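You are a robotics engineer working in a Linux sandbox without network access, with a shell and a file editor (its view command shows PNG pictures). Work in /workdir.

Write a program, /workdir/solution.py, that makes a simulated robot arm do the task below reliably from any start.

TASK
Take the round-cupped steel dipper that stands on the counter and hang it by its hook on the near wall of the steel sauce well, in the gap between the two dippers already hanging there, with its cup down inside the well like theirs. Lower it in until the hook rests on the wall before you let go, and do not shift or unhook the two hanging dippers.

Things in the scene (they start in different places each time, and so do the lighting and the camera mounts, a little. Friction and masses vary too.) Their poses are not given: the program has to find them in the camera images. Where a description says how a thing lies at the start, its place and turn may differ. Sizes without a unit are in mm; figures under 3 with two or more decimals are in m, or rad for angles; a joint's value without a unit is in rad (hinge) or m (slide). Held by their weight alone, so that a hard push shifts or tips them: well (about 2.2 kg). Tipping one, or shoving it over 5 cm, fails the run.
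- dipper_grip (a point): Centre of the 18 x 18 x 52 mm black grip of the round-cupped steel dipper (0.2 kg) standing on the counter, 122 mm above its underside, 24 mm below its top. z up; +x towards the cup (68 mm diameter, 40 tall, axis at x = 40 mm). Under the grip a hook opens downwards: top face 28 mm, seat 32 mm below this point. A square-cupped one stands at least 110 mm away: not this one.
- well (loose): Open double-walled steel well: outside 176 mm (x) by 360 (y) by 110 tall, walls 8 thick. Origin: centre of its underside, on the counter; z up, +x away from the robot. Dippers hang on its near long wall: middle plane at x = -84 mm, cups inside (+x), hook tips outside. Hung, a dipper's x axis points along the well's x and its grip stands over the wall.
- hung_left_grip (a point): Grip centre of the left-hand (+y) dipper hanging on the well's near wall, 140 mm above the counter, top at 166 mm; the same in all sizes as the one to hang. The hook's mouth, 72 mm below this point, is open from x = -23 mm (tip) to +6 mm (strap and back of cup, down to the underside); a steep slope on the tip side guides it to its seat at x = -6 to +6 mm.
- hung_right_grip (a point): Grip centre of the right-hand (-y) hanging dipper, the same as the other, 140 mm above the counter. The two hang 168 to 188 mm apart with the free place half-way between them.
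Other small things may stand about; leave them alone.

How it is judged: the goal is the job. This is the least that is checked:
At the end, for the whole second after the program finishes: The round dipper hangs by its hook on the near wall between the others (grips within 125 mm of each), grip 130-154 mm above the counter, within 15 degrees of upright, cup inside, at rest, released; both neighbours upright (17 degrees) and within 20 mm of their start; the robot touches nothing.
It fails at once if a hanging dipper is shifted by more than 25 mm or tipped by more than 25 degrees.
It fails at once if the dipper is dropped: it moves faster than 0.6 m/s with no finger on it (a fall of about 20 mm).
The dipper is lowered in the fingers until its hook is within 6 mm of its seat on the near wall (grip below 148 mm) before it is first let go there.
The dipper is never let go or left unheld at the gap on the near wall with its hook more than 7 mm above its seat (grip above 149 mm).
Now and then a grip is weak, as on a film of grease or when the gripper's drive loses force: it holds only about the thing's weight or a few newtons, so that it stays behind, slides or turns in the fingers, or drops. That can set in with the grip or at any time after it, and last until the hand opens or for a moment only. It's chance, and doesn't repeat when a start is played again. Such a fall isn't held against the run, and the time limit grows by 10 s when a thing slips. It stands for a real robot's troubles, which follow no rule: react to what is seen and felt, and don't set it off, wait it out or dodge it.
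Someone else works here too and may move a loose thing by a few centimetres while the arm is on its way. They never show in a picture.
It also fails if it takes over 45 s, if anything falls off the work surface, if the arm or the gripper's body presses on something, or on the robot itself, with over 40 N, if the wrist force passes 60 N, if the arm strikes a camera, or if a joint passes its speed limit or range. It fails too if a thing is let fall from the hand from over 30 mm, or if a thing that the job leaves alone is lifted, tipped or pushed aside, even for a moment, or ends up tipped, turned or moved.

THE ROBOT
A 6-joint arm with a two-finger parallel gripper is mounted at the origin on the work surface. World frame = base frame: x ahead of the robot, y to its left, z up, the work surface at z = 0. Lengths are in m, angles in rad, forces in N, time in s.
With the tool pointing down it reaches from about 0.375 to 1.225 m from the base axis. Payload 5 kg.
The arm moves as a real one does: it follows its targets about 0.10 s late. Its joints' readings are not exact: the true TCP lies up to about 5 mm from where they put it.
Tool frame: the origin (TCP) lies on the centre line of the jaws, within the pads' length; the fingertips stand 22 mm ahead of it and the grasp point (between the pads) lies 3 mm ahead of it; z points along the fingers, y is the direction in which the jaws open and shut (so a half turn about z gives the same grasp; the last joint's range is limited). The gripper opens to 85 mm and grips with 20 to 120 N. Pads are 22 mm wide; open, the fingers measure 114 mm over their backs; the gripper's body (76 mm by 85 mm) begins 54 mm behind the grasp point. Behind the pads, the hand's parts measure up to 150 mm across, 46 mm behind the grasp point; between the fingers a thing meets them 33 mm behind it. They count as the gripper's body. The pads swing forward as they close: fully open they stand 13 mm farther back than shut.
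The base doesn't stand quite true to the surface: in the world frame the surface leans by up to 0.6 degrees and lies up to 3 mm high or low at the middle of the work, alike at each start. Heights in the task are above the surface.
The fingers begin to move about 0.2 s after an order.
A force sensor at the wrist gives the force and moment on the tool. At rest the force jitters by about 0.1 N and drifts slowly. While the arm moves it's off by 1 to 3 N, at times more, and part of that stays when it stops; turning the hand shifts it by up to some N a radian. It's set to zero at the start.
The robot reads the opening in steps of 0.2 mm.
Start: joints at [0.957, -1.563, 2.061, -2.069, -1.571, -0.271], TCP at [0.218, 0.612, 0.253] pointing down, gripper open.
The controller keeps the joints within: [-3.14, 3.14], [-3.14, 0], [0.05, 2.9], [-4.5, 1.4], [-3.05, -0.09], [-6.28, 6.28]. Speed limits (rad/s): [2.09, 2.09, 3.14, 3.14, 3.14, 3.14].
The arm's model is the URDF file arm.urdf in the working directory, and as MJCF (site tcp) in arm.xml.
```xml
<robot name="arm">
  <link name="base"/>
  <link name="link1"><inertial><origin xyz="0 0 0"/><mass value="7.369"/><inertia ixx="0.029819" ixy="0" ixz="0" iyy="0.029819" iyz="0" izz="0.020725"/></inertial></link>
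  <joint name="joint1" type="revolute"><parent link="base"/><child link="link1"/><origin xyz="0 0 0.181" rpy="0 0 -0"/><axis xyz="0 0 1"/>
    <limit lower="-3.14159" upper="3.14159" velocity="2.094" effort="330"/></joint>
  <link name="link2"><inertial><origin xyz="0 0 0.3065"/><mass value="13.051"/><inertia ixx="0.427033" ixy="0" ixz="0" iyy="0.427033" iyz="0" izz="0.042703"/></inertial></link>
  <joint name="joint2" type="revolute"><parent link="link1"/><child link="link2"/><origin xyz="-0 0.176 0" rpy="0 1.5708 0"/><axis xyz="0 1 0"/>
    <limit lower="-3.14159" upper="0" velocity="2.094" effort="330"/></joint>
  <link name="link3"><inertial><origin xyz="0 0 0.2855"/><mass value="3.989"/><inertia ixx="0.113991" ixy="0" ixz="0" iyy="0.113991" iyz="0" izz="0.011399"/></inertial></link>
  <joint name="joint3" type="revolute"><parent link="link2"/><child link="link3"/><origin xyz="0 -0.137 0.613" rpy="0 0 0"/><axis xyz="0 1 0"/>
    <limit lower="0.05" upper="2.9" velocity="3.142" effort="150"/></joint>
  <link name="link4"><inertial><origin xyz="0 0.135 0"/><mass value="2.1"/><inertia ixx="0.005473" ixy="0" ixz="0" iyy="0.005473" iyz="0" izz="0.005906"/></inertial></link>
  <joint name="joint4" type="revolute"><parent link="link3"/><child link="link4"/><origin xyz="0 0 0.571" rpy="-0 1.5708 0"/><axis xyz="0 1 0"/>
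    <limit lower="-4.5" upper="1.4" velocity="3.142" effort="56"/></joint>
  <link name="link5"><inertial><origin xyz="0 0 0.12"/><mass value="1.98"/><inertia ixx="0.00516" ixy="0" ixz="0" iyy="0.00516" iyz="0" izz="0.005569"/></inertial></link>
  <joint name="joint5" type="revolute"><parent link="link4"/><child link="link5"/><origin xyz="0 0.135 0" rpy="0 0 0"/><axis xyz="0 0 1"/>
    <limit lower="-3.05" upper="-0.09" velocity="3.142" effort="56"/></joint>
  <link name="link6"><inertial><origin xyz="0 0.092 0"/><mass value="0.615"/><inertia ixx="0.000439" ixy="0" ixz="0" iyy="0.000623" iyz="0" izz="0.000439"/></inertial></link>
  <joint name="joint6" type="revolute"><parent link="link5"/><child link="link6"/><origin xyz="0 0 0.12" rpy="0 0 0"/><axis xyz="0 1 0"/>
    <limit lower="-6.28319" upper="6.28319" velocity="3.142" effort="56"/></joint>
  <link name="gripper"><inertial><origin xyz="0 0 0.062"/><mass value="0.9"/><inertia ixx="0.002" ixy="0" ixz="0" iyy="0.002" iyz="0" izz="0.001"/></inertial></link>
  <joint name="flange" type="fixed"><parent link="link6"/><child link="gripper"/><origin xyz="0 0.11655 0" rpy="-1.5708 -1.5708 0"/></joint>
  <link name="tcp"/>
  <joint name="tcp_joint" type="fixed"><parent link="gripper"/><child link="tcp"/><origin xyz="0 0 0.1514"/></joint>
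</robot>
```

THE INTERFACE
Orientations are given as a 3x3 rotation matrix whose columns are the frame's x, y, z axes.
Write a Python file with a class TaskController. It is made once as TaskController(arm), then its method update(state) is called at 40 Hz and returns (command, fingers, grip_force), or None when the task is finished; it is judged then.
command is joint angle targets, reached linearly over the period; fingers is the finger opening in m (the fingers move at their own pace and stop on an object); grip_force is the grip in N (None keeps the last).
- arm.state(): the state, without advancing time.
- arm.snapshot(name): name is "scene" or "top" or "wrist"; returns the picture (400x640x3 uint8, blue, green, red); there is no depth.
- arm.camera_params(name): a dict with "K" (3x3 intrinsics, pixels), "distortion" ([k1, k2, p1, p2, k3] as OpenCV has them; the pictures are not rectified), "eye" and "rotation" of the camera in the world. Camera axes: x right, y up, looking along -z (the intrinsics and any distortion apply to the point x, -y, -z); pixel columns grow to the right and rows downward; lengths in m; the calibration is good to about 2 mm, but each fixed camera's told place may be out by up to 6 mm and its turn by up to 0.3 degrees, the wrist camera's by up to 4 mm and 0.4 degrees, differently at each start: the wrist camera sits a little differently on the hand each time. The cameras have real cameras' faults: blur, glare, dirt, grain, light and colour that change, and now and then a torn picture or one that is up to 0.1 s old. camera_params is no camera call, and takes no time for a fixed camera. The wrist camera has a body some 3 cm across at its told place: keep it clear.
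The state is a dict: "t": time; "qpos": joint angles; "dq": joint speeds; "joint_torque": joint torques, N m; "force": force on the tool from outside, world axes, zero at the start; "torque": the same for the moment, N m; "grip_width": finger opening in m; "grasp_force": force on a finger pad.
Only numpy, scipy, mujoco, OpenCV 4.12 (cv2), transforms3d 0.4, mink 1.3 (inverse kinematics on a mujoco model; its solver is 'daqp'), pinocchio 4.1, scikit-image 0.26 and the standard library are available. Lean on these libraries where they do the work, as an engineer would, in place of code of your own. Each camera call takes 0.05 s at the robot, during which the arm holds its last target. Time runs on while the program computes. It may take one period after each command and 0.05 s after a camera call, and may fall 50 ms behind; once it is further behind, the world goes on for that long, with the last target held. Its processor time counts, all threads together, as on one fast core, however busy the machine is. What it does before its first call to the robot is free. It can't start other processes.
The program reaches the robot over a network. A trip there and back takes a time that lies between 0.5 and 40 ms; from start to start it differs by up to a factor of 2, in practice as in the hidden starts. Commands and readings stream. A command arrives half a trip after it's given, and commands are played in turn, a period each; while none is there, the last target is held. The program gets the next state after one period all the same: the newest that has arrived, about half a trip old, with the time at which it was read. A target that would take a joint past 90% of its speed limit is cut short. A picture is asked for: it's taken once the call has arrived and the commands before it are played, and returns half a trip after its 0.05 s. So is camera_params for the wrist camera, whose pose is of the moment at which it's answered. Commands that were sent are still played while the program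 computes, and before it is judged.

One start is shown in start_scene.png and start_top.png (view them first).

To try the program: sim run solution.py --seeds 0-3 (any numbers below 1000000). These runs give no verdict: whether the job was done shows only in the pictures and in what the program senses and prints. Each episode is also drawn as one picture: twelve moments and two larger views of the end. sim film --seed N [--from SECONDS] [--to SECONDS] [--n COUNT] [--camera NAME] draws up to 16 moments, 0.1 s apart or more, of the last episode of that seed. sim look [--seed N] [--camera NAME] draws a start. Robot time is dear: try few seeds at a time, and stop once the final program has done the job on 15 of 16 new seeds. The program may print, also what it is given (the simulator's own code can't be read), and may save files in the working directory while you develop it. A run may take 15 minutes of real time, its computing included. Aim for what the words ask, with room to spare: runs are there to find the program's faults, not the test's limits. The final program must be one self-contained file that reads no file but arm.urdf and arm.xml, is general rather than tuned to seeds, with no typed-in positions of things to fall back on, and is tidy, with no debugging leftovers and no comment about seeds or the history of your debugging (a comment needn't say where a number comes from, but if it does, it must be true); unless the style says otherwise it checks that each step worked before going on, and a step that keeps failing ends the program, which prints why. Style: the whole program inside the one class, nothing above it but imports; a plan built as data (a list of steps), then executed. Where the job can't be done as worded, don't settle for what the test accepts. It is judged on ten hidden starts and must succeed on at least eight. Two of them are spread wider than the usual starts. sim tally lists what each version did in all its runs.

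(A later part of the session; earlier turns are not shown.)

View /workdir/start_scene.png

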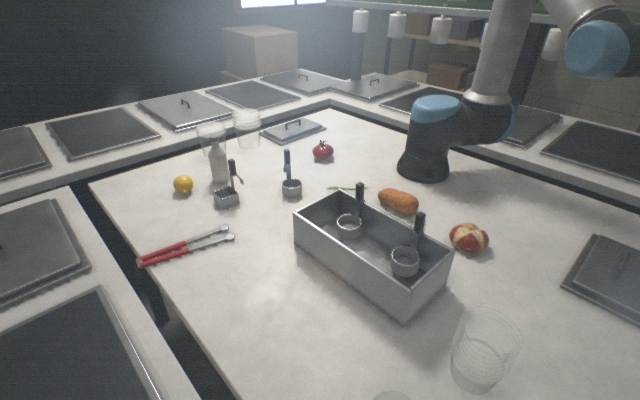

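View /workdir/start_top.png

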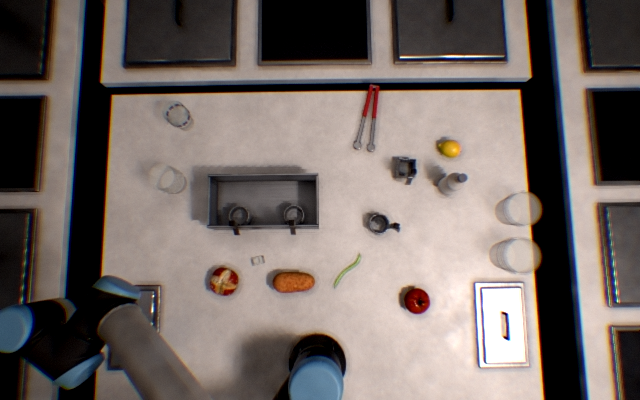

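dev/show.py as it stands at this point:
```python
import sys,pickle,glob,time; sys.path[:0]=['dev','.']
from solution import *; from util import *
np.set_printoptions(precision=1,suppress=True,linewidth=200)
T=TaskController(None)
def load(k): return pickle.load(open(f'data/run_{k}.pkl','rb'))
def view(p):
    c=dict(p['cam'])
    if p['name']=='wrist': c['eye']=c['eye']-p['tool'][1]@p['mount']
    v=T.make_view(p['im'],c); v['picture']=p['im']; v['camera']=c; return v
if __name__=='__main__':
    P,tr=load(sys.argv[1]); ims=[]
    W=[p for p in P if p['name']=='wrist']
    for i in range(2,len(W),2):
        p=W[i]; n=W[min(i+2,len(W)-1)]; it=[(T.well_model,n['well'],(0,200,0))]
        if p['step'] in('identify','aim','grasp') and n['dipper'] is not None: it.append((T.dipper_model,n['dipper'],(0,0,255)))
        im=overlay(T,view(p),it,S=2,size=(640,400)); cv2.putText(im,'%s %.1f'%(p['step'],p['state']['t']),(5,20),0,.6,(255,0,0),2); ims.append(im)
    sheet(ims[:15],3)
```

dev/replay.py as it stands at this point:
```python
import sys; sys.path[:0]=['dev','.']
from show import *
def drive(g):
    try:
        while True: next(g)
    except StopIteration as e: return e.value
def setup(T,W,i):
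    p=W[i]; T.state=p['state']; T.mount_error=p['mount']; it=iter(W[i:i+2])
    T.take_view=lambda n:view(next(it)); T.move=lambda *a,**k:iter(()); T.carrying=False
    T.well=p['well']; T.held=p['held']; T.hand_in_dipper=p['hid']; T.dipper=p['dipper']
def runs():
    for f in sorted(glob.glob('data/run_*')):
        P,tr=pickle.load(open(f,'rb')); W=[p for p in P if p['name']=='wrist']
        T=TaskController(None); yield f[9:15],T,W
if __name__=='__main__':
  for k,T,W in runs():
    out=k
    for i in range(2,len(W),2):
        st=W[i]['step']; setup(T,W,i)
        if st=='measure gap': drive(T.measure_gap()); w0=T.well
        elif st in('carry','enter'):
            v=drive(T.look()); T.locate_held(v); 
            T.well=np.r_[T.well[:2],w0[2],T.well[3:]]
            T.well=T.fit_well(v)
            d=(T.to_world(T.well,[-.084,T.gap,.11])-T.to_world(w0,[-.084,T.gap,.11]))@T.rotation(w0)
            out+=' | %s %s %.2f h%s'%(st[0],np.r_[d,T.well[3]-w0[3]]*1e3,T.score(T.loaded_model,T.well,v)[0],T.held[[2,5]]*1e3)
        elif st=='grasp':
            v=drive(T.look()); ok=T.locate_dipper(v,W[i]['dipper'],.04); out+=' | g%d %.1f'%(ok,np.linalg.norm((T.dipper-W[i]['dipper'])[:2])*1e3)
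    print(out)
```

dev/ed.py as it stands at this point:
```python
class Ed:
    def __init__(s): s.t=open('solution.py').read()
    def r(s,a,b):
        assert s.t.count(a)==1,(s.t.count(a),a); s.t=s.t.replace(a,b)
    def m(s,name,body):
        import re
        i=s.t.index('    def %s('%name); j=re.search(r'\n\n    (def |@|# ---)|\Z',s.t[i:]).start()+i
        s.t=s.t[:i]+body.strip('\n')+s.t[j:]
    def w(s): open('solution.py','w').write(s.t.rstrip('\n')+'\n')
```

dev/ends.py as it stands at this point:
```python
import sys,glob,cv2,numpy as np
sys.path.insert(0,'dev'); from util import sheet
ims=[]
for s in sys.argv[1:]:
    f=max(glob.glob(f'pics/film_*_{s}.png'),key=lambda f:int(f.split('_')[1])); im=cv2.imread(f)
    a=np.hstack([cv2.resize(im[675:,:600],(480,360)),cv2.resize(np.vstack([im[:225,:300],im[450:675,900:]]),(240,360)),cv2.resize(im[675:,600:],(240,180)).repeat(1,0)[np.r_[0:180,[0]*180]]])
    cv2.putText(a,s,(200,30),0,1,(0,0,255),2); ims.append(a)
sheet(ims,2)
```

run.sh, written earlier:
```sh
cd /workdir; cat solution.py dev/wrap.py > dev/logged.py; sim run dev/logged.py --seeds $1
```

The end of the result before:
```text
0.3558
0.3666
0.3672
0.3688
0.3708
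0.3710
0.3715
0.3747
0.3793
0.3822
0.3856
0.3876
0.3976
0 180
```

```bash
cd /workdir; sh dev/run.sh 102 | tee /tmp/o; k=$(grep -o 'log 0.*' /tmp/o | cut -c5-); python3 dev/show.py $k; python3 - <<E
import sys; sys.path[:0]=['dev','.']
from replay import *
P,tr=load('$k'); W=[p for p in P if p['name']=='wrist']
for p in W[::2]: print(p['step'],None if p['dipper'] is None else p['dipper']*1e3)
E
```

View /workdir/m.png

```text
seed 102: ran (27.52 s, 2.34 s of it while the program computed)
  peaks (forces smoothed over 0.04 s; joint_speed as a share of its limit): {'wrist_N': 6.92, 'joint_speed': 0.71}; upsets: ['dipper was moved 26 mm at 6.8 s']
  printed:
    7.3 s: aim failed: lost sight of the dipper
    26.1 s: the dipper hangs in the gap.
    0.1 calibrate (1.31); 0.2 survey (0.77); 4.0 measure gap (0.87); 6.2 identify (0.86); 8.5 identify (0.81); 9.6 aim (0.79); 13.4 grasp [ 17.1  78.  -10.2](0.77); 15.2 lift [ 0.2 -9.3  6.4](0.64); 17.5 carry (0.83); 20.0 enter (0.80); 24.2 seat [ 0.4  0.   0.2 -9.6  2.6](0.79); 25.4 release ; 26.1 confirm (0.71)
    pad force min 77.80668139457703
    log 0.4014
seed 102 drawn, picture: /workdir/pics/film_35_102.png
1 run
calibrate None
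measure gap None
identify None
aim [ 413.3 -238.9  121.4 1674.7    0.     0. ]
identify [ 413.3 -238.9  121.4 1674.7    0.     0. ]
aim [ 388.8 -230.6  121.1 1676.     0.     0. ]
grasp [ 389.6 -230.2  121.8 1682.     0.     0. ]
grasp [ 388.9 -230.2  121.5 1665.7    0.     0. ]
lift [ 387.8 -229.6  119.6 1654.5    0.     0. ]
carry [ 387.8 -229.6  119.6 1654.5    0.     0. ]
enter [ 387.8 -229.6  119.6 1654.5    0.     0. ]
seat [ 387.8 -229.6  119.6 1654.5    0.     0. ]
confirm [ 387.8 -229.6  119.6 1654.5    0.     0. ]
```

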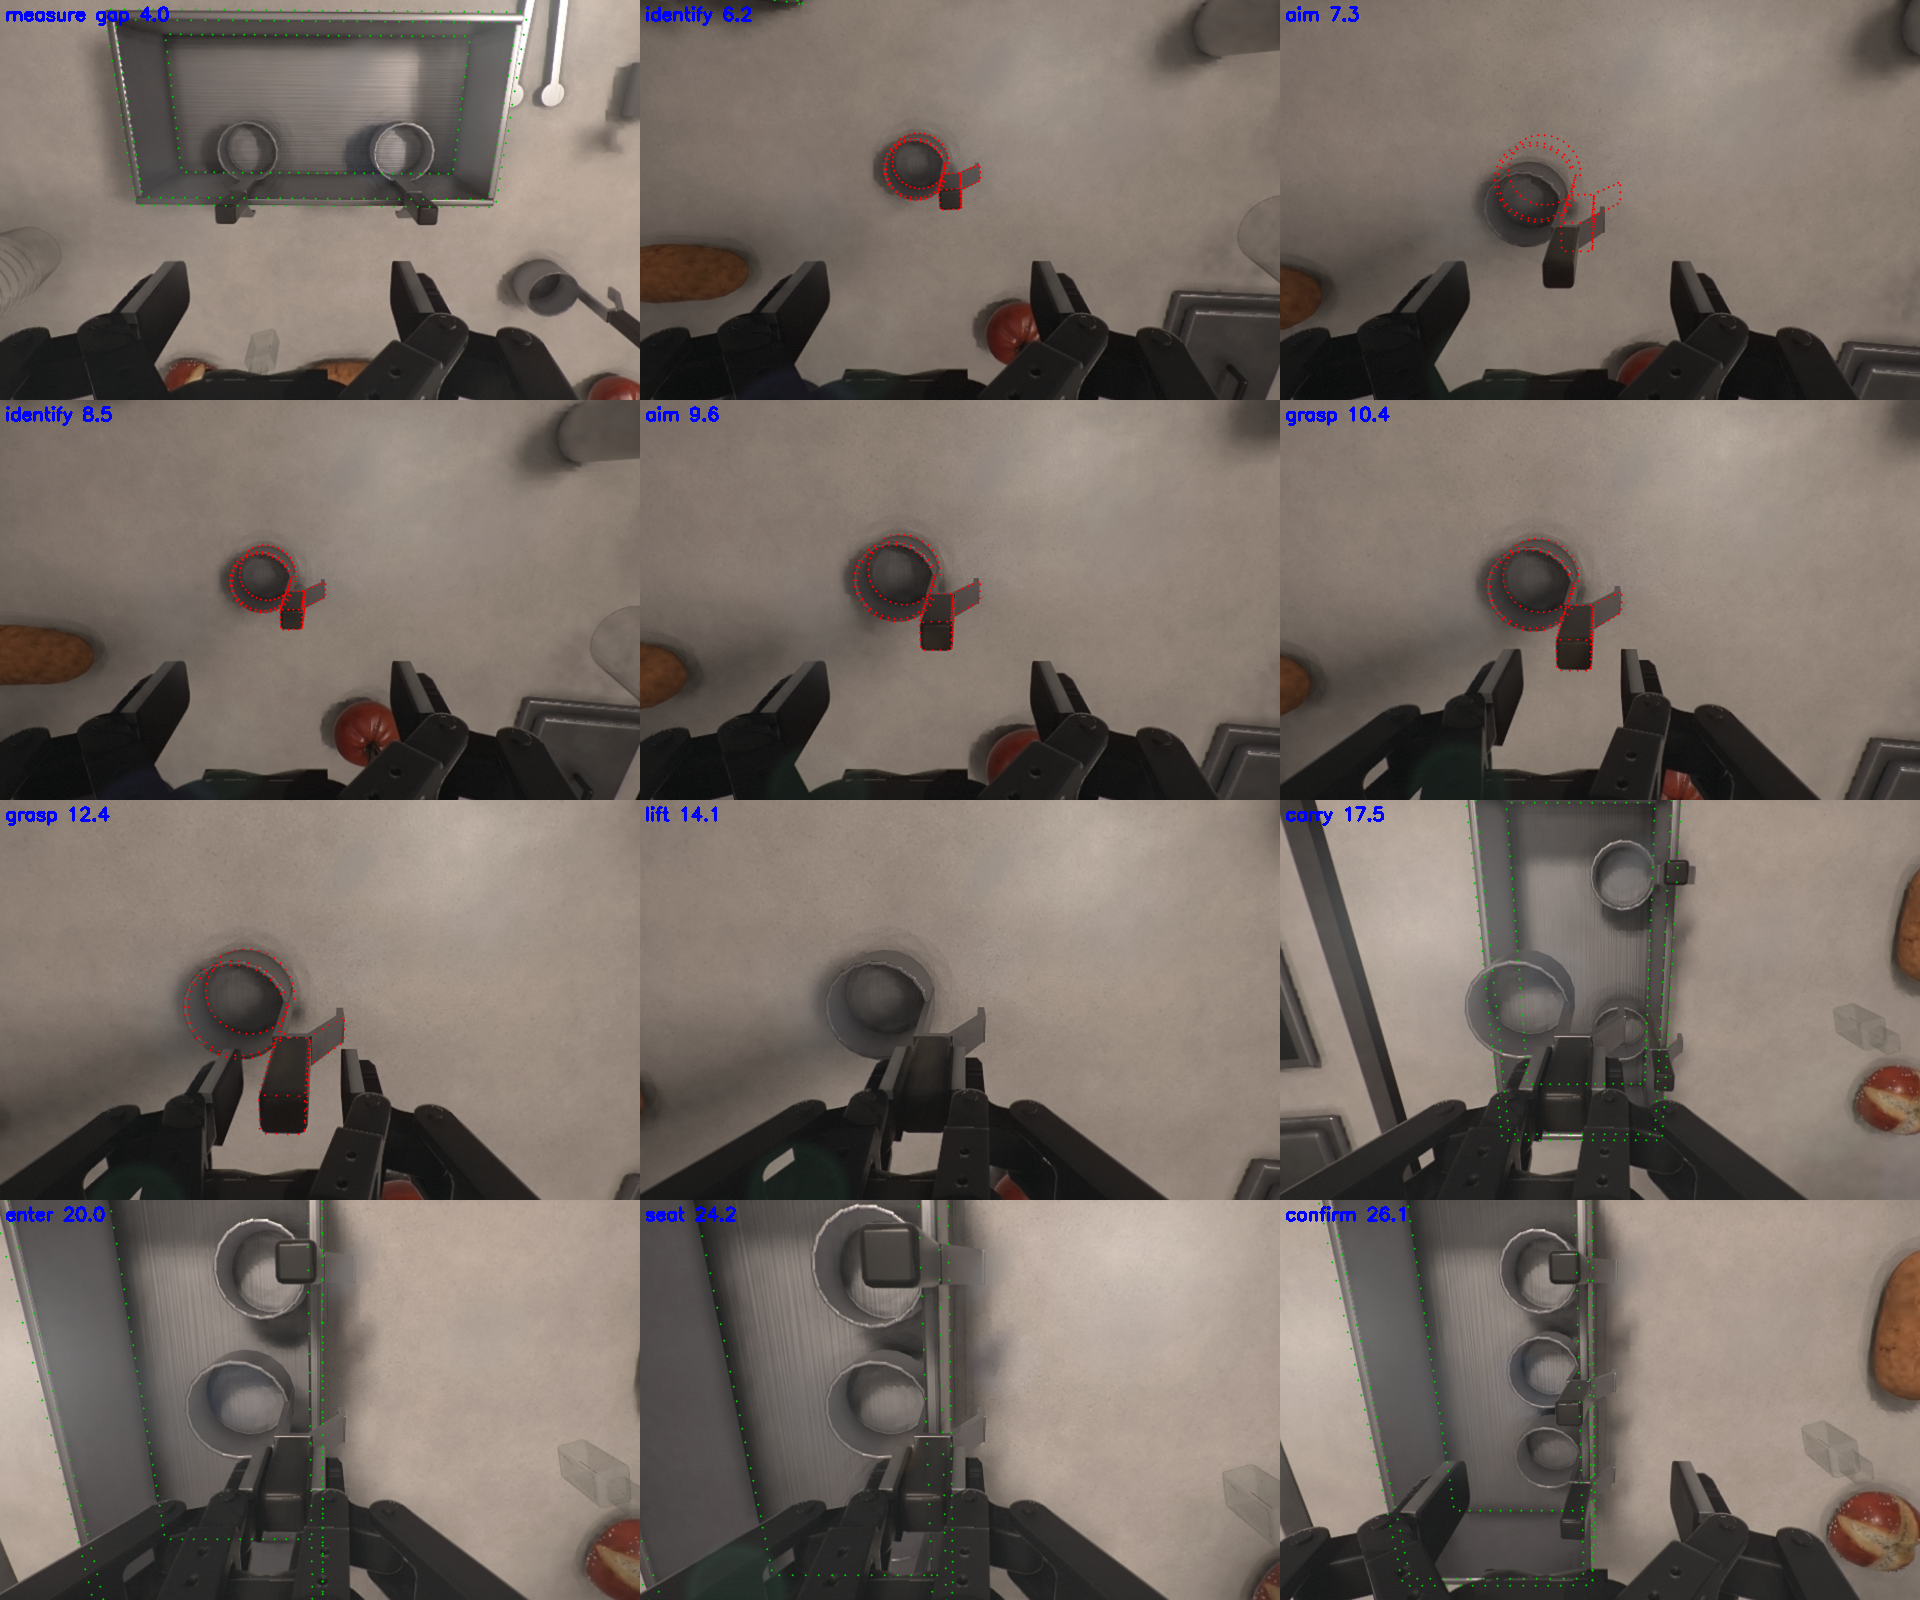

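```bash
cd /workdir; cat > dev/t10.py <<'E'
import sys; sys.path[:0]=['dev','.']
from replay import *
P,tr=load('0.4014'); W=[p for p in P if p['name']=='wrist']
for mode in ('rim','cup'):
    T=TaskController(None)
    if mode=='cup': T.rim_model=T.cup_model
    setup(T,W,2); drive(T.measure_gap()); setup(T,W,6); v=drive(T.look()); rng=np.random.default_rng(0)
    print(mode,[T.locate_dipper(v,W[6]['dipper']+np.r_[rng.uniform(-.003,.003,3),0,0,0],.06) for _ in range(10)])
    for f in sorted(glob.glob('data/still*')):
        L=pickle.load(open(f,'rb')); T.neighbours=[]; T.take_view=lambda n:T.make_view(*L[n=='scene'][1:3]); t=time.process_time()
        drive(T.survey()); print('  ',T.candidates[0][:2]*1e3,T.candidates[1][:2]*1e3,round(time.process_time()-t,1))
E
OMP_NUM_THREADS=1 python3 dev/t10.py
```

```text
rim [True, True, True, True, True, True, False, True, True, True]
   [ 394.6 -330.5] [ 339.6 -272.1] 1.7
   [ 574. -348.] [ 436.5 -235.9] 1.5
   [ 541.3 -152.5] [ 607.4 -252.2] 1.6
   [ 443.7 -255.4] [657.2 -72.9] 1.5
   [ 537.2 -195.3] [ 479.7 -245.7] 1.4
   [ 496.5 -249.3] [ 612.7 -241.2] 1.6
   [ 605.6 -359.1] [ 625.4 -282.9] 1.5
   [ 540.3 -177.8] [ 603.7 -223.9] 1.5
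   [ 401.8 -142. ] [ 631.  -269.4] 1.2
   [ 529.7 -272.7] [ 597.4 -315.1] 1.3
   [ 527.7 -139.4] [ 501.8 -203.1] 1.4
   [ 517.8 -154.3] [ 636.1 -258.3] 1.6
cup [True, True, True, True, True, True, True, True, True, True]
   [ 394.3 -330.9] [ 615.8 -228.5] 1.8
   [ 574.1 -348. ] [ 436.2 -236.1] 1.8
   [ 541.4 -152.4] [ 607.4 -252.1] 2.0
   [ 443.8 -255.6] [656.7 -74.5] 1.9
   [ 537.3 -195.3] [ 480.  -245.9] 1.8
   [ 498.  -244.6] [ 612.8 -241.1] 1.6
   [ 605.3 -359.3] [ 625.5 -282.6] 1.8
   [ 540.3 -177.8] [ 604.3 -222.8] 1.7
   [ 401.9 -142. ] [ 631.1 -269.5] 1.5
   [ 529.8 -272.5] [ 597.2 -315.2] 1.7
   [ 527.9 -139.2] [ 500.  -204.1] 1.8
   [ 517.7 -154.4] [ 636.1 -258.3] 1.4
```

```bash
cd /workdir; cat > dev/e9.py <<'E'
from ed import Ed
e=Ed()
e.r("self.peaks(self.rim_model,","self.peaks(self.cup_model,")
e.r("rim, cup = [], []","cup = []")
e.r("rim.append(","cup.append(")
e.r("self.rim_model, self.cup_model,","self.cup_model,")
e.r("(rim, rim + cup, rim + cup + handle,","(cup, cup + handle,")
e.r("if abs(angle) < 2.85:","if abs(angle) < 2.85:   # the strap interrupts the rim")
e.w()
E
PYTHONPATH=dev python3 dev/e9.py; sim run solution.py --seeds 200-207 | grep -v -e drawn -e printed; python3 dev/ends.py $(seq 200 207)
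```

View /workdir/m.png

```text
seed 200: ran (24.51 s, 1.85 s of it while the program computed)
  peaks (forces smoothed over 0.04 s; joint_speed as a share of its limit): {'wrist_N': 6.07, 'joint_speed': 0.46}
    23.1 s: the dipper hangs in the gap.
seed 201: ran (24.63 s, 1.96 s of it while the program computed)
  peaks (forces smoothed over 0.04 s; joint_speed as a share of its limit): {'wrist_N': 7.28, 'joint_speed': 0.5}
    23.2 s: the dipper hangs in the gap.
seed 202: ran (32.73 s, 2.47 s of it while the program computed)
  peaks (forces smoothed over 0.04 s; joint_speed as a share of its limit): {'wrist_N': 7.2, 'joint_speed': 0.68}
    12.7 s: lift failed: the grip gave
    31.3 s: the dipper hangs in the gap.
seed 203: ran (33.84 s, 2.48 s of it while the program computed)
  peaks (forces smoothed over 0.04 s; joint_speed as a share of its limit): {'wrist_N': 6.31, 'joint_speed': 0.63}; upsets: ['dipper was moved 23 mm at 7.2 s']
    13.9 s: lift failed: the grip gave
    32.4 s: the dipper hangs in the gap.
seed 204: ran (25.85 s, 1.86 s of it while the program computed)
  peaks (forces smoothed over 0.04 s; joint_speed as a share of its limit): {'wrist_N': 6.75, 'joint_speed': 0.37}
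    24.4 s: the dipper hangs in the gap.
seed 205: ran (26.67 s, 2.38 s of it while the program computed)
  peaks (forces smoothed over 0.04 s; joint_speed as a share of its limit): {'wrist_N': 6.71, 'joint_speed': 0.41}; upsets: ['dipper was moved 21 mm at 7.5 s']
    25.3 s: the dipper hangs in the gap.
seed 206: ran (26.62 s, 2.36 s of it while the program computed)
  peaks (forces smoothed over 0.04 s; joint_speed as a share of its limit): {'wrist_N': 6.95, 'joint_speed': 0.73}; upsets: ['dipper was moved 22 mm at 6.9 s']
    25.2 s: the dipper hangs in the gap.
seed 207: ran (23.27 s, 1.81 s of it while the program computed)
  peaks (forces smoothed over 0.04 s; joint_speed as a share of its limit): {'wrist_N': 6.56, 'joint_speed': 0.48}; upsets: ['dipper was moved 16 mm at 4.8 s']
    21.9 s: the dipper hangs in the gap.
8 run
```

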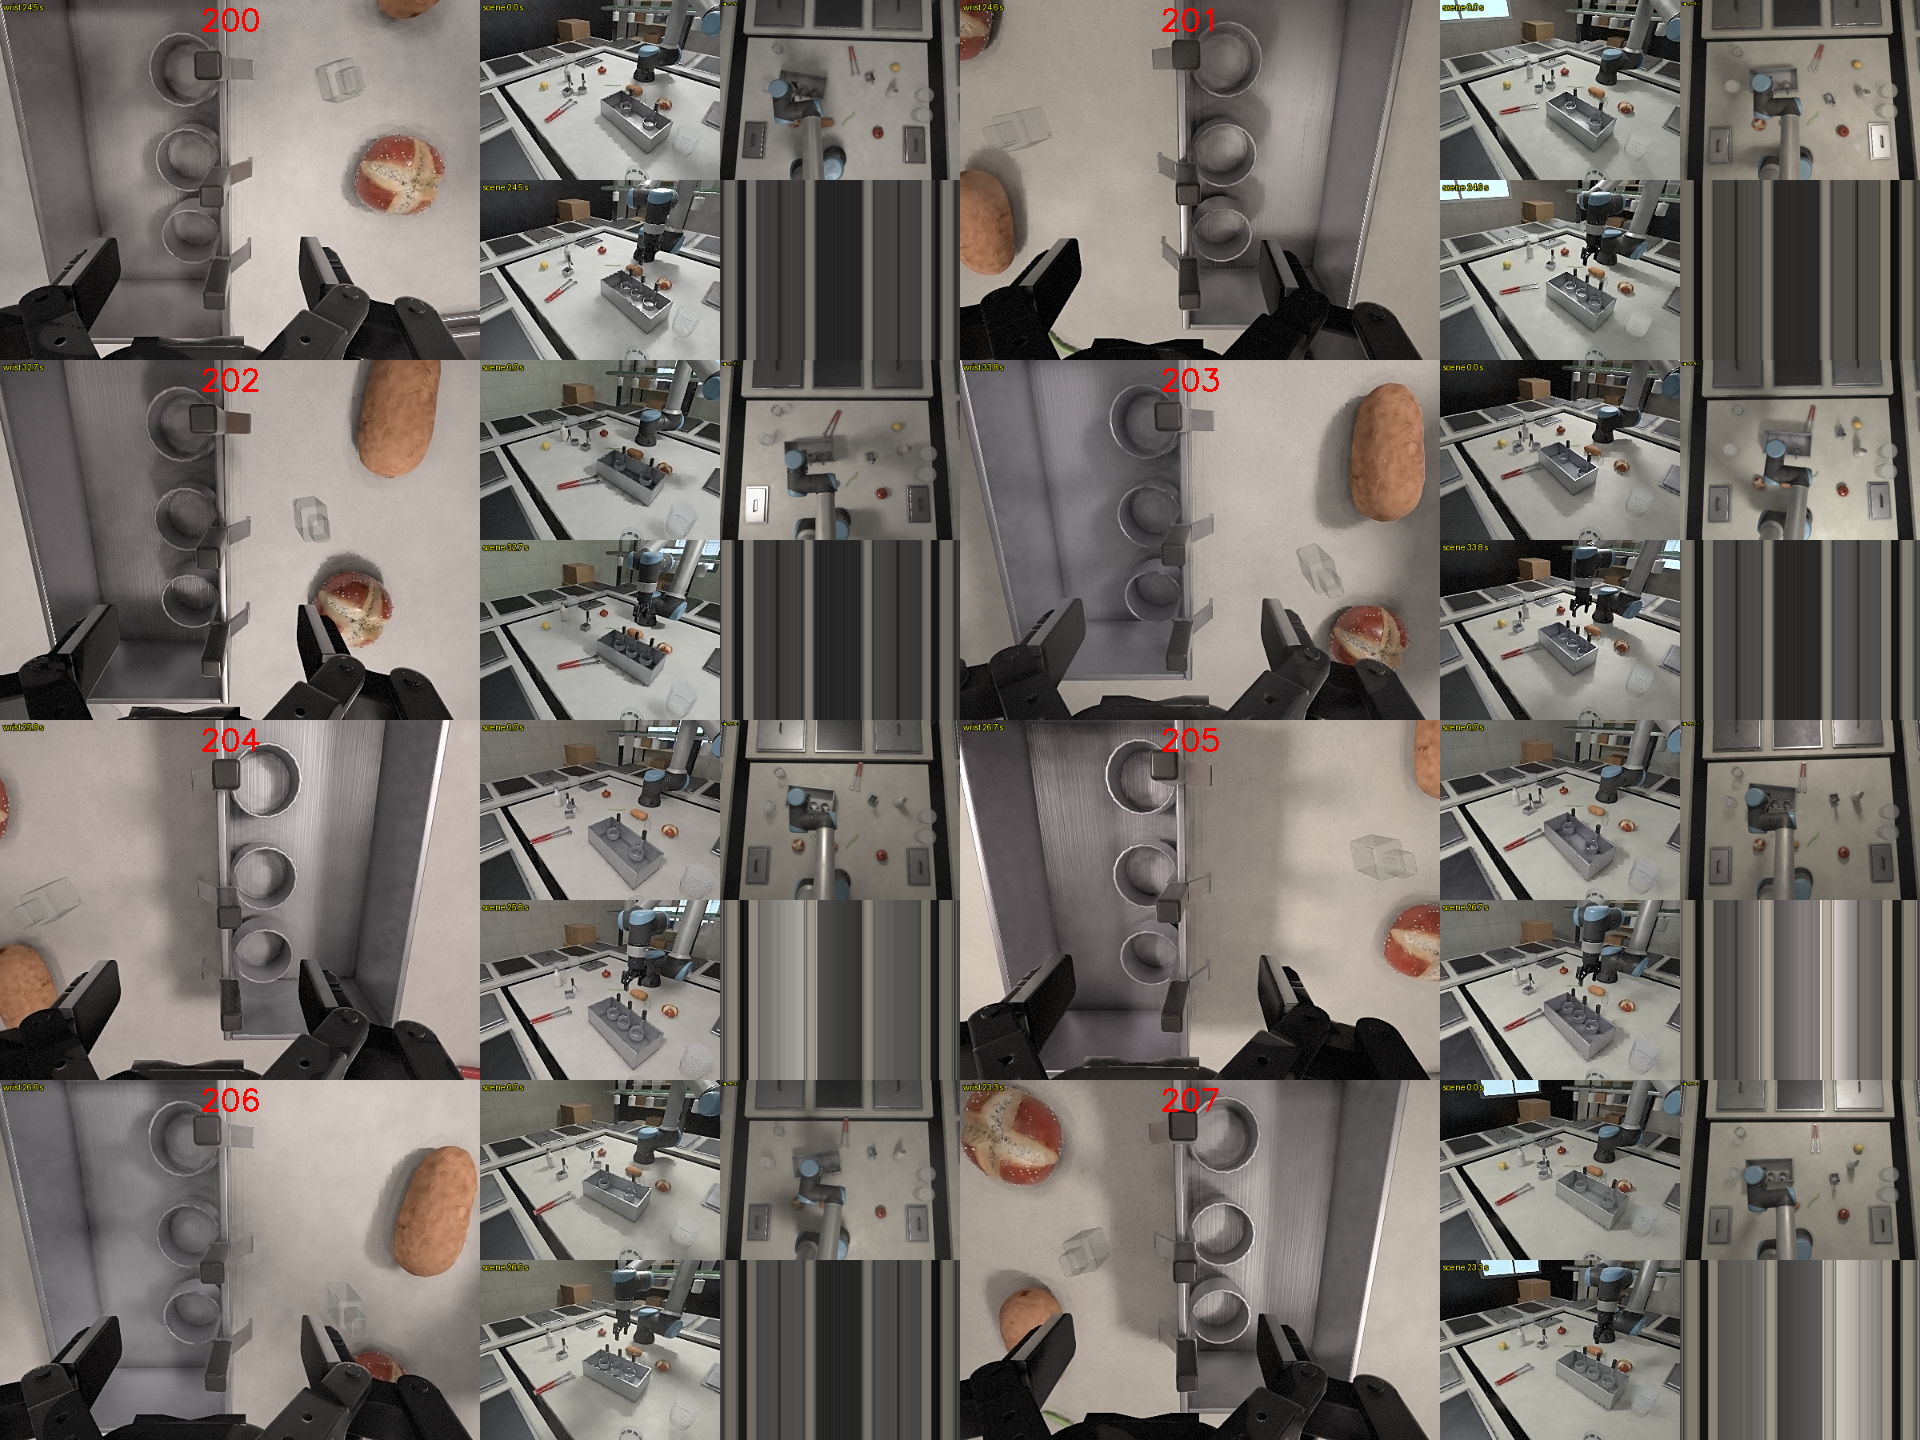

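```bash
cd /workdir; a=$(sim film --seed 202 --from 10.5 --to 12.6 --n 8 --camera wrist | cut -d' ' -f2); b=$(sim film --seed 203 --from 11.7 --to 13.8 --n 8 --camera wrist| cut -d' ' -f2); python3 -c "
import cv2,numpy as np
cv2.imwrite('m1.png',cv2.resize(np.vstack([cv2.imread('$a'),cv2.imread('$b')]),None,fx=1.5,fy=1.5))"; sim run solution.py --seeds 208-215 | grep -v -e drawn -e printed; python3 dev/ends.py $(seq 208 215)
```

View /workdir/m1.png

View /workdir/m.png

```text
seed 208: ran (23.62 s, 1.78 s of it while the program computed)
  peaks (forces smoothed over 0.04 s; joint_speed as a share of its limit): {'wrist_N': 7.42, 'joint_speed': 0.77}
    22.2 s: the dipper hangs in the gap.
seed 209: ran (25.65 s, 1.92 s of it while the program computed)
  peaks (forces smoothed over 0.04 s; joint_speed as a share of its limit): {'wrist_N': 7.0, 'joint_speed': 0.37}
    24.2 s: the dipper hangs in the gap.
seed 210: ran (26.77 s, 2.23 s of it while the program computed)
  peaks (forces smoothed over 0.04 s; joint_speed as a share of its limit): {'wrist_N': 6.39, 'joint_speed': 0.62}; upsets: ['dipper was moved 23 mm at 7.0 s']
    25.4 s: the dipper hangs in the gap.
seed 211: ran (29.53 s, 2.38 s of it while the program computed)
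  peaks (forces smoothed over 0.04 s; joint_speed as a share of its limit): {'wrist_N': 5.54, 'joint_speed': 0.71}; upsets: ['dipper was moved 22 mm at 6.5 s']
    12.1 s: grasp failed: the jaws did not close firmly on the grip
    28.1 s: the dipper hangs in the gap.
seed 212: ran (26.26 s, 2.36 s of it while the program computed)
  peaks (forces smoothed over 0.04 s; joint_speed as a share of its limit): {'wrist_N': 7.31, 'joint_speed': 0.46}
    24.9 s: the dipper hangs in the gap.
seed 213: ran (25.16 s, 1.91 s of it while the program computed)
  peaks (forces smoothed over 0.04 s; joint_speed as a share of its limit): {'wrist_N': 6.62, 'joint_speed': 0.65}
    23.8 s: the dipper hangs in the gap.
seed 214: ran (25.95 s, 2.18 s of it while the program computed)
  peaks (forces smoothed over 0.04 s; joint_speed as a share of its limit): {'wrist_N': 8.42, 'joint_speed': 0.45}; upsets: ['dipper was moved 24 mm at 6.4 s']
    24.5 s: the dipper hangs in the gap.
seed 215: ran (26.0 s, 2.18 s of it while the program computed)
  peaks (forces smoothed over 0.04 s; joint_speed as a share of its limit): {'wrist_N': 6.84, 'joint_speed': 0.41}; upsets: ['dipper was moved 25 mm at 6.8 s']
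    24.6 s: the dipper hangs in the gap.
8 run
```

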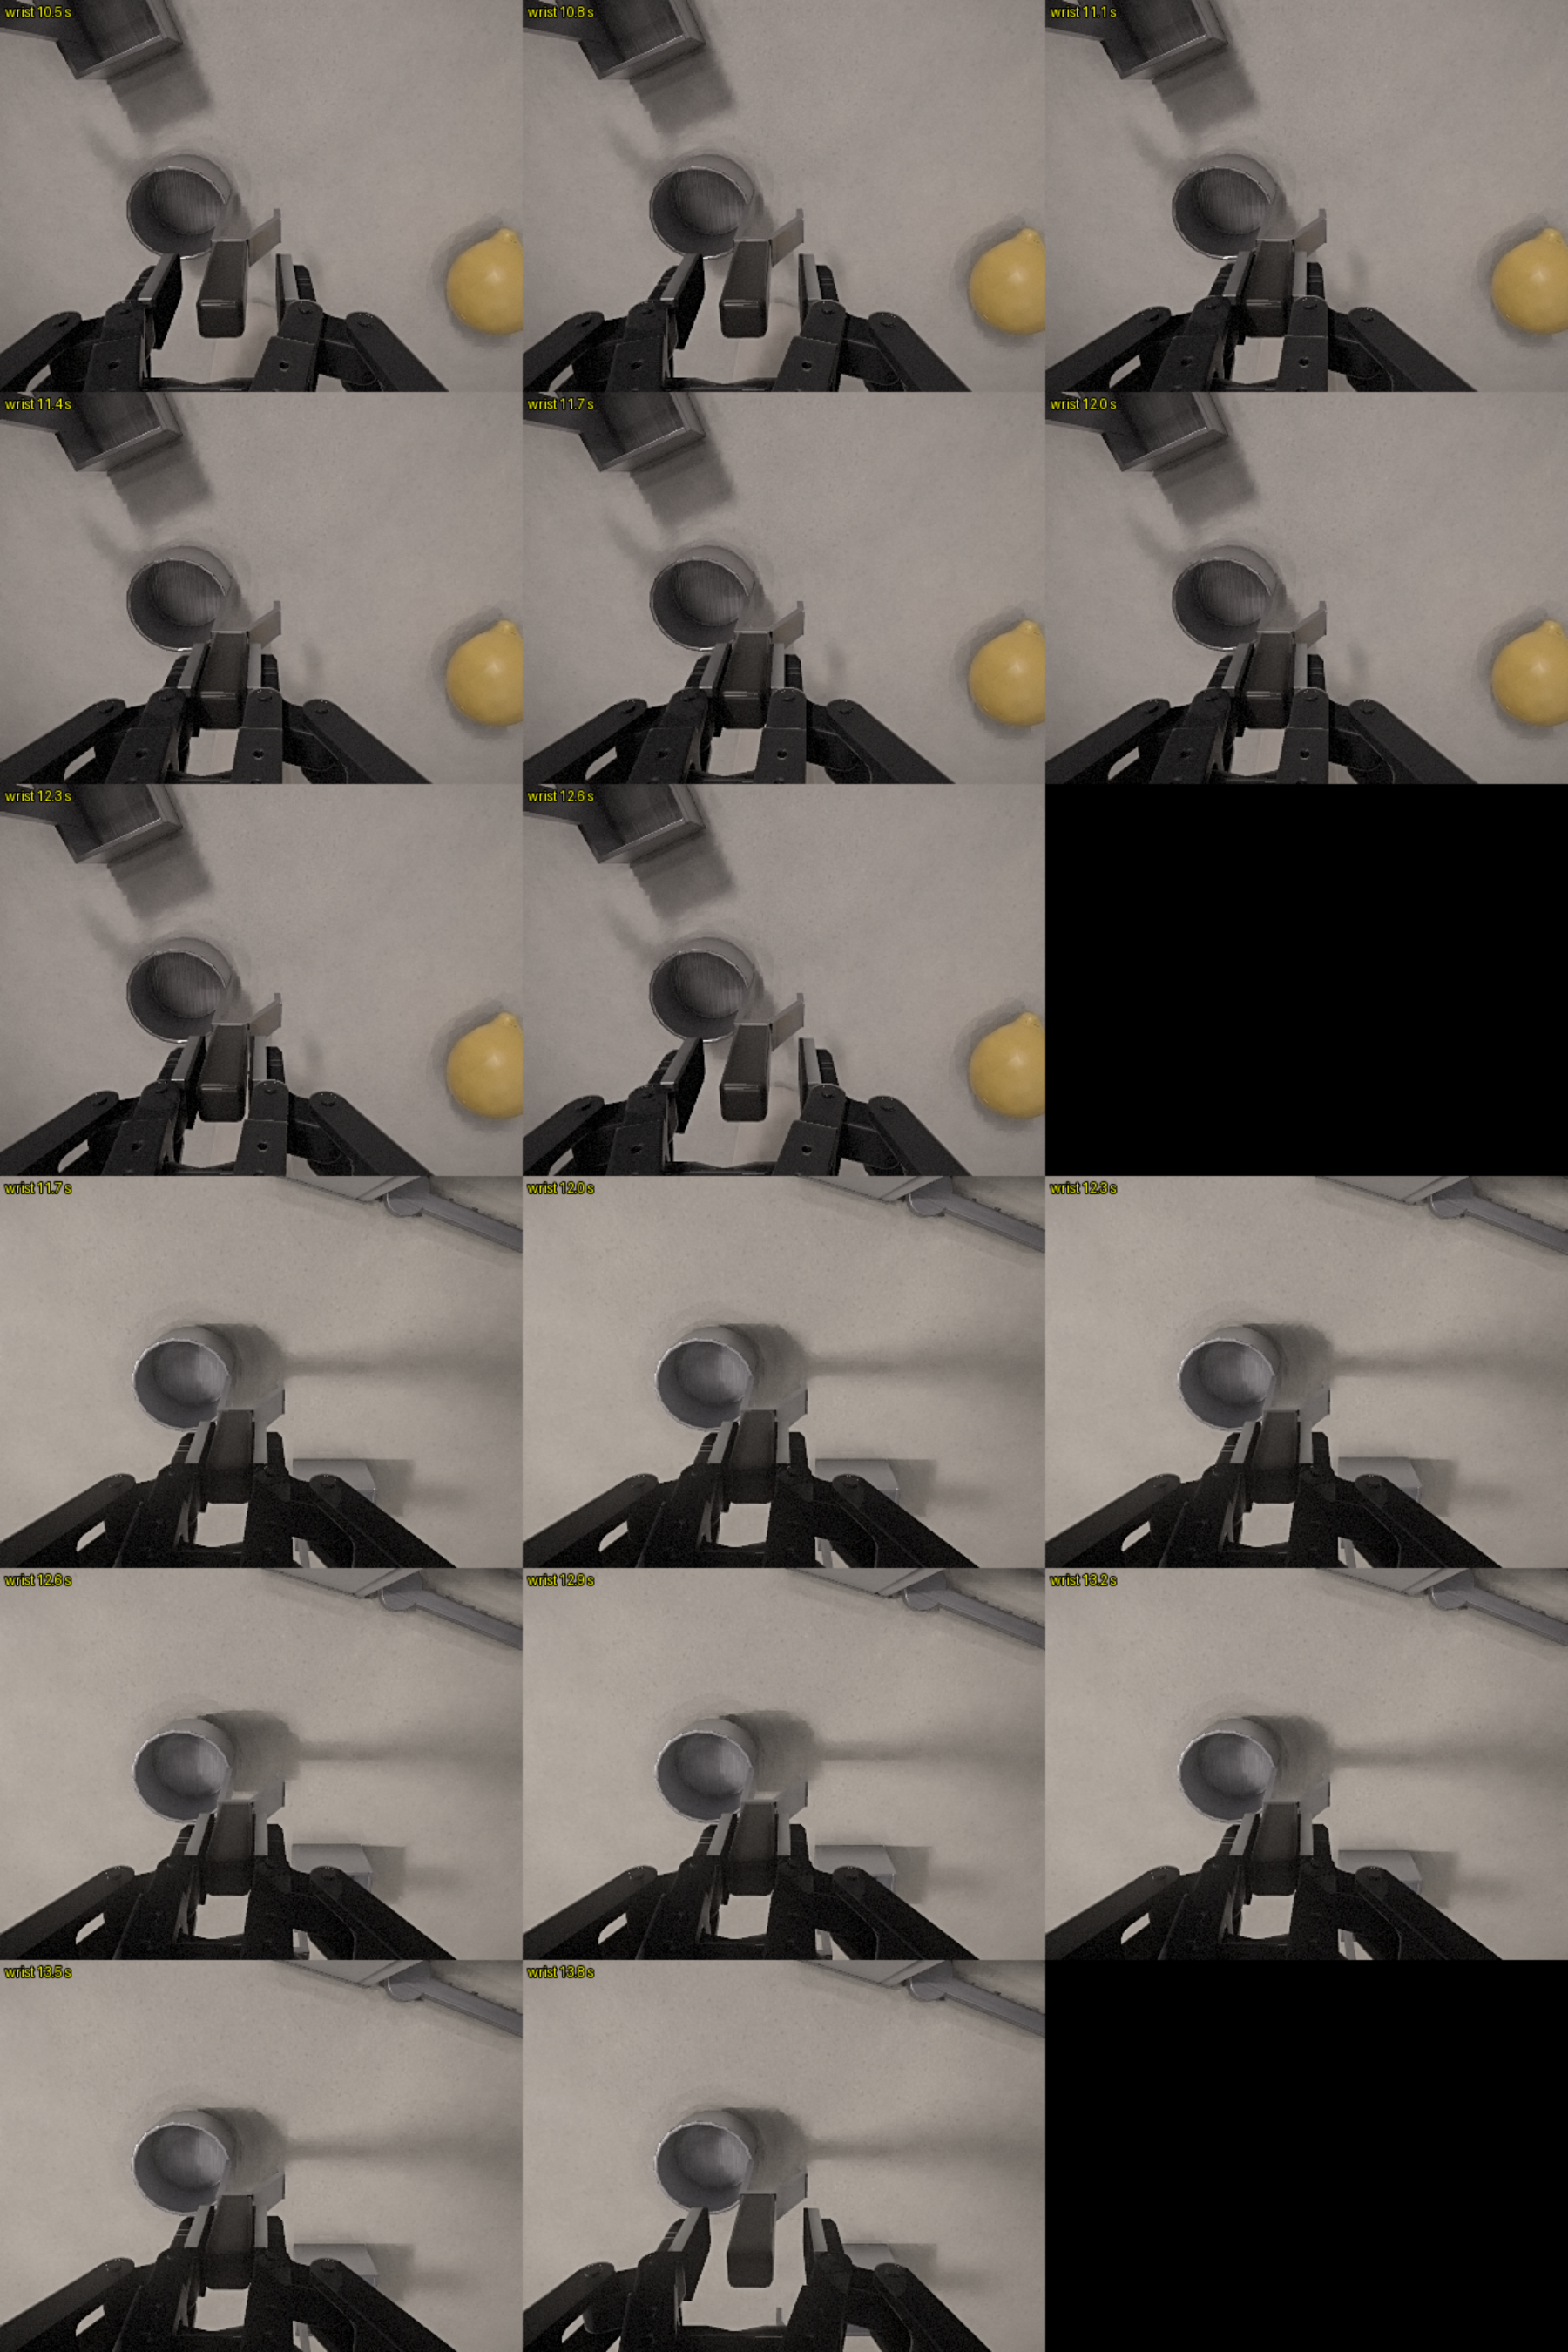

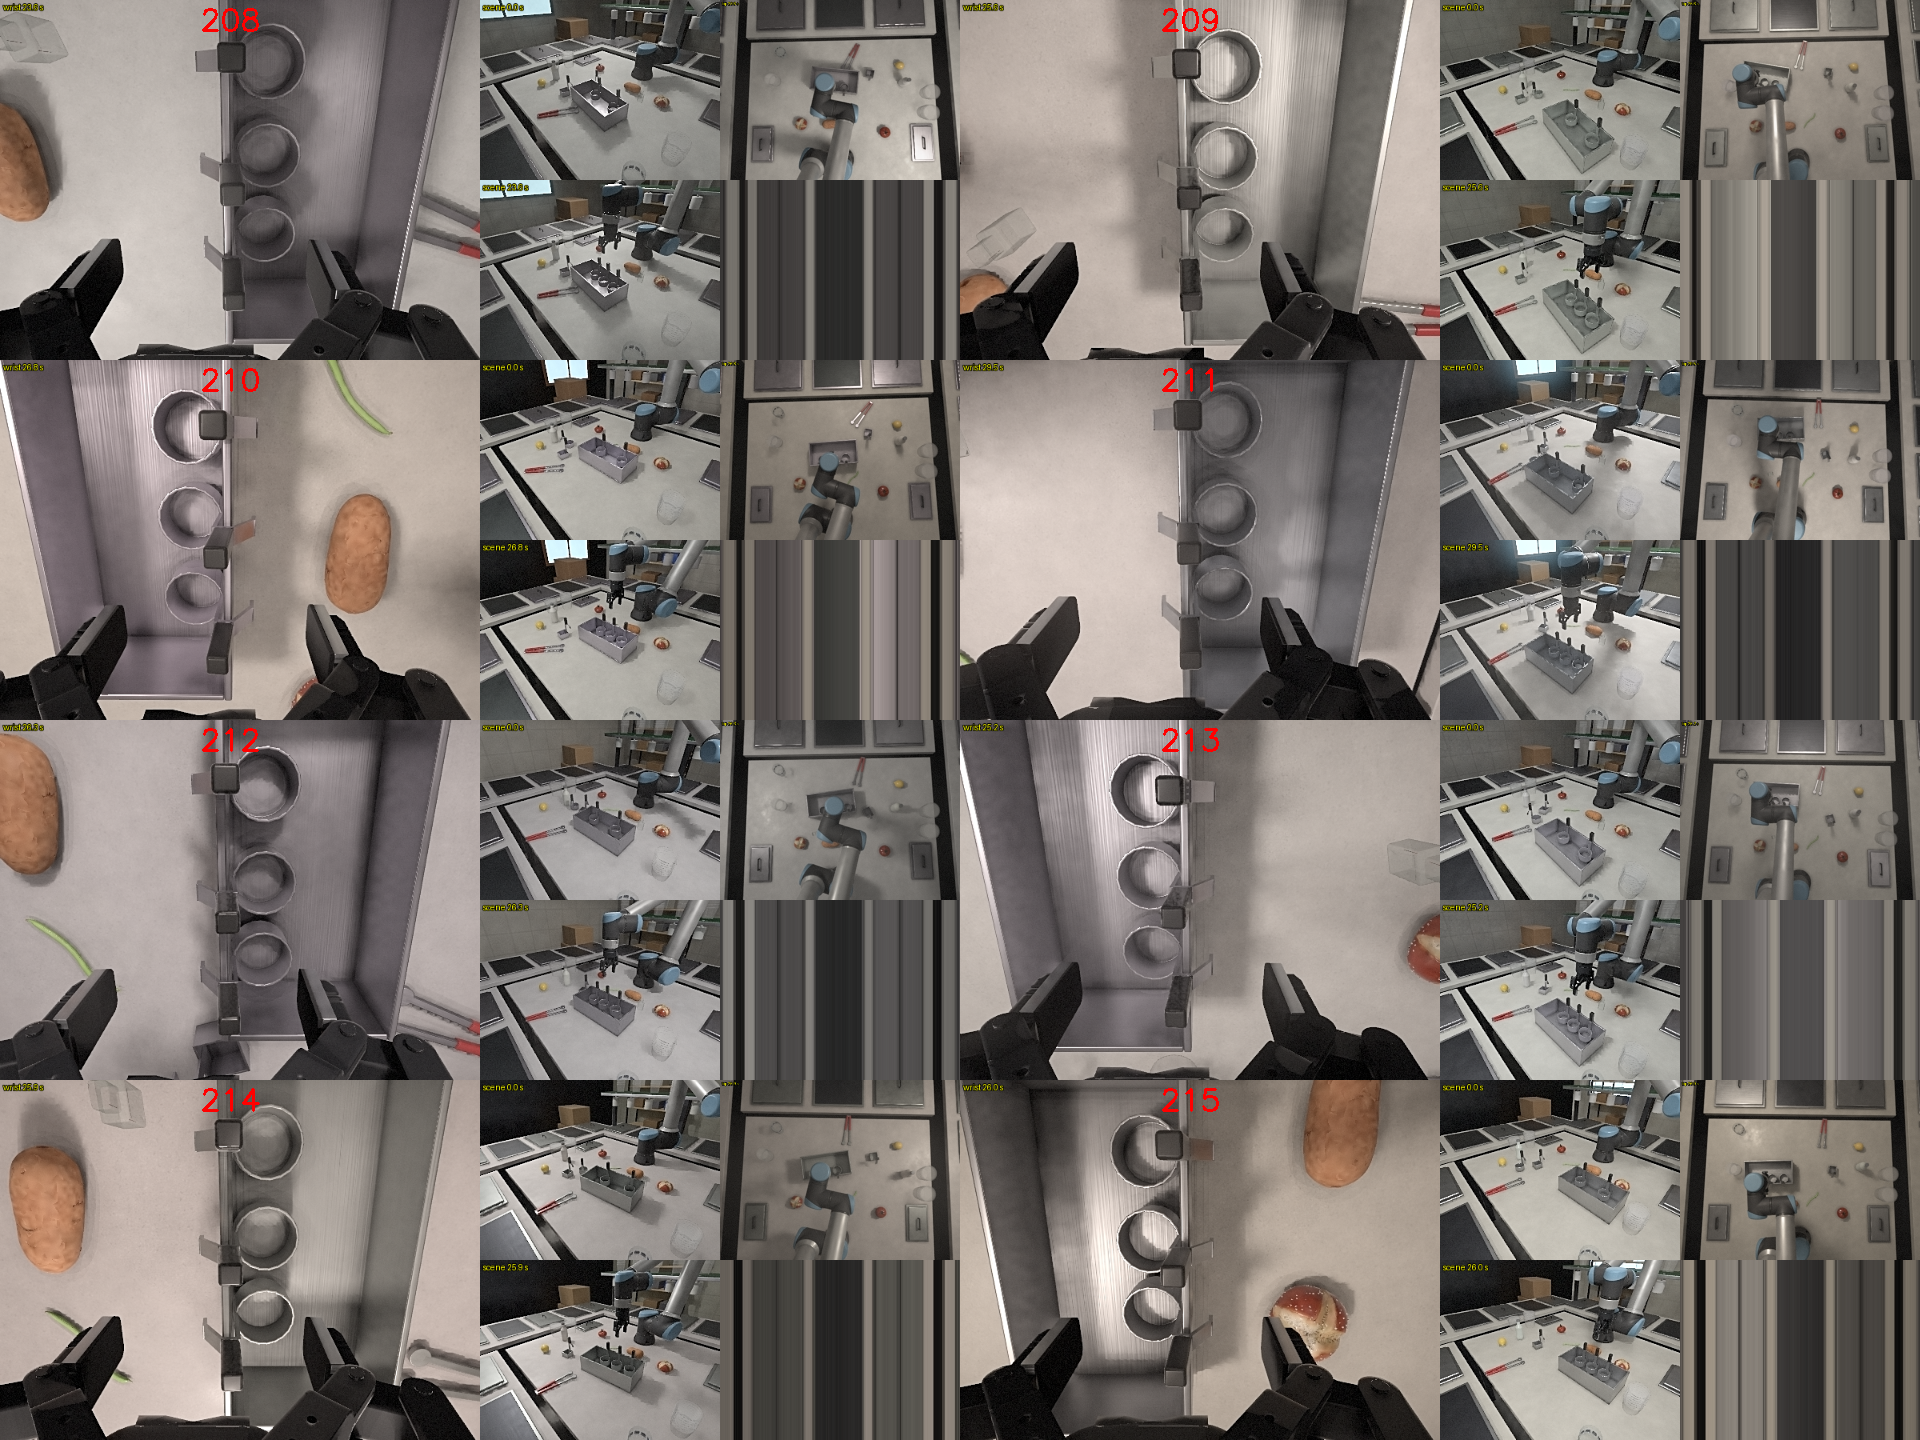

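```bash
cd /workdir; sim tally; python3 -m pyflakes solution.py 2>&1 | head -3; grep -n -i -E "seed|debug|pickle|open\(" solution.py; head -9 solution.py; wc -l solution.py; grep -n -E "^[^ ]" solution.py
```

```text
version 1, dev/survey.py: 1 runs, on seeds 0; peak wrist force 4 N, highest fall 0 mm, largest shift of a thing to be left alone 0 mm
version 2, dev/stills.py: 12 runs, on seeds 1-12; peak wrist force 0 N, highest fall 0 mm, largest shift of a thing to be left alone 0 mm
version 3, dev/logged.py: 1 runs, on seeds 0; peak wrist force 5 N, highest fall 0 mm, largest shift of a thing to be left alone 0 mm
version 4, dev/logged.py: 3 runs, on seeds 0-2; peak wrist force 8 N, highest fall 0 mm, largest shift of a thing to be left alone 0 mm
version 5, dev/logged.py: 6 runs, on seeds 3-8; peak wrist force 10 N, highest fall 0 mm, largest shift of a thing to be left alone 0 mm
version 6, dev/logged.py: 4 runs, on seeds 9-12; peak wrist force 24 N, highest fall 0 mm, largest shift of a thing to be left alone 1 mm
version 7, dev/faulted.py: 1 runs, on seeds 9; peak wrist force 6 N, highest fall 0 mm, largest shift of a thing to be left alone 0 mm
version 8, dev/faulted.py: 1 runs, on seeds 10; peak wrist force 7 N, highest fall 0 mm, largest shift of a thing to be left alone 1 mm
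version 9, dev/faulted.py: 1 runs, on seeds 12; peak wrist force 20 N, highest fall 0 mm, largest shift of a thing to be left alone 0 mm
version 10, solution.py: 4 runs, on seeds 100-103; peak wrist force 7 N, highest fall 0 mm, largest shift of a thing to be left alone 0 mm
version 11, dev/logged.py: 1 runs, on seeds 102; peak wrist force 7 N, highest fall 0 mm, largest shift of a thing to be left alone 0 mm
version 12, solution.py as it stands: 16 runs, on seeds 200-215; peak wrist force 8 N, highest fall 0 mm, largest shift of a thing to be left alone 0 mm
import cv2
import mink
import mujoco
import numpy as np
from scipy.ndimage import maximum_filter
from scipy.spatial.transform import Rotation


class TaskController:
657 solution.py
1:import cv2
2:import mink
3:import mujoco
4:import numpy as np
5:from scipy.ndimage import maximum_filter
6:from scipy.spatial.transform import Rotation
9:class TaskController:
```

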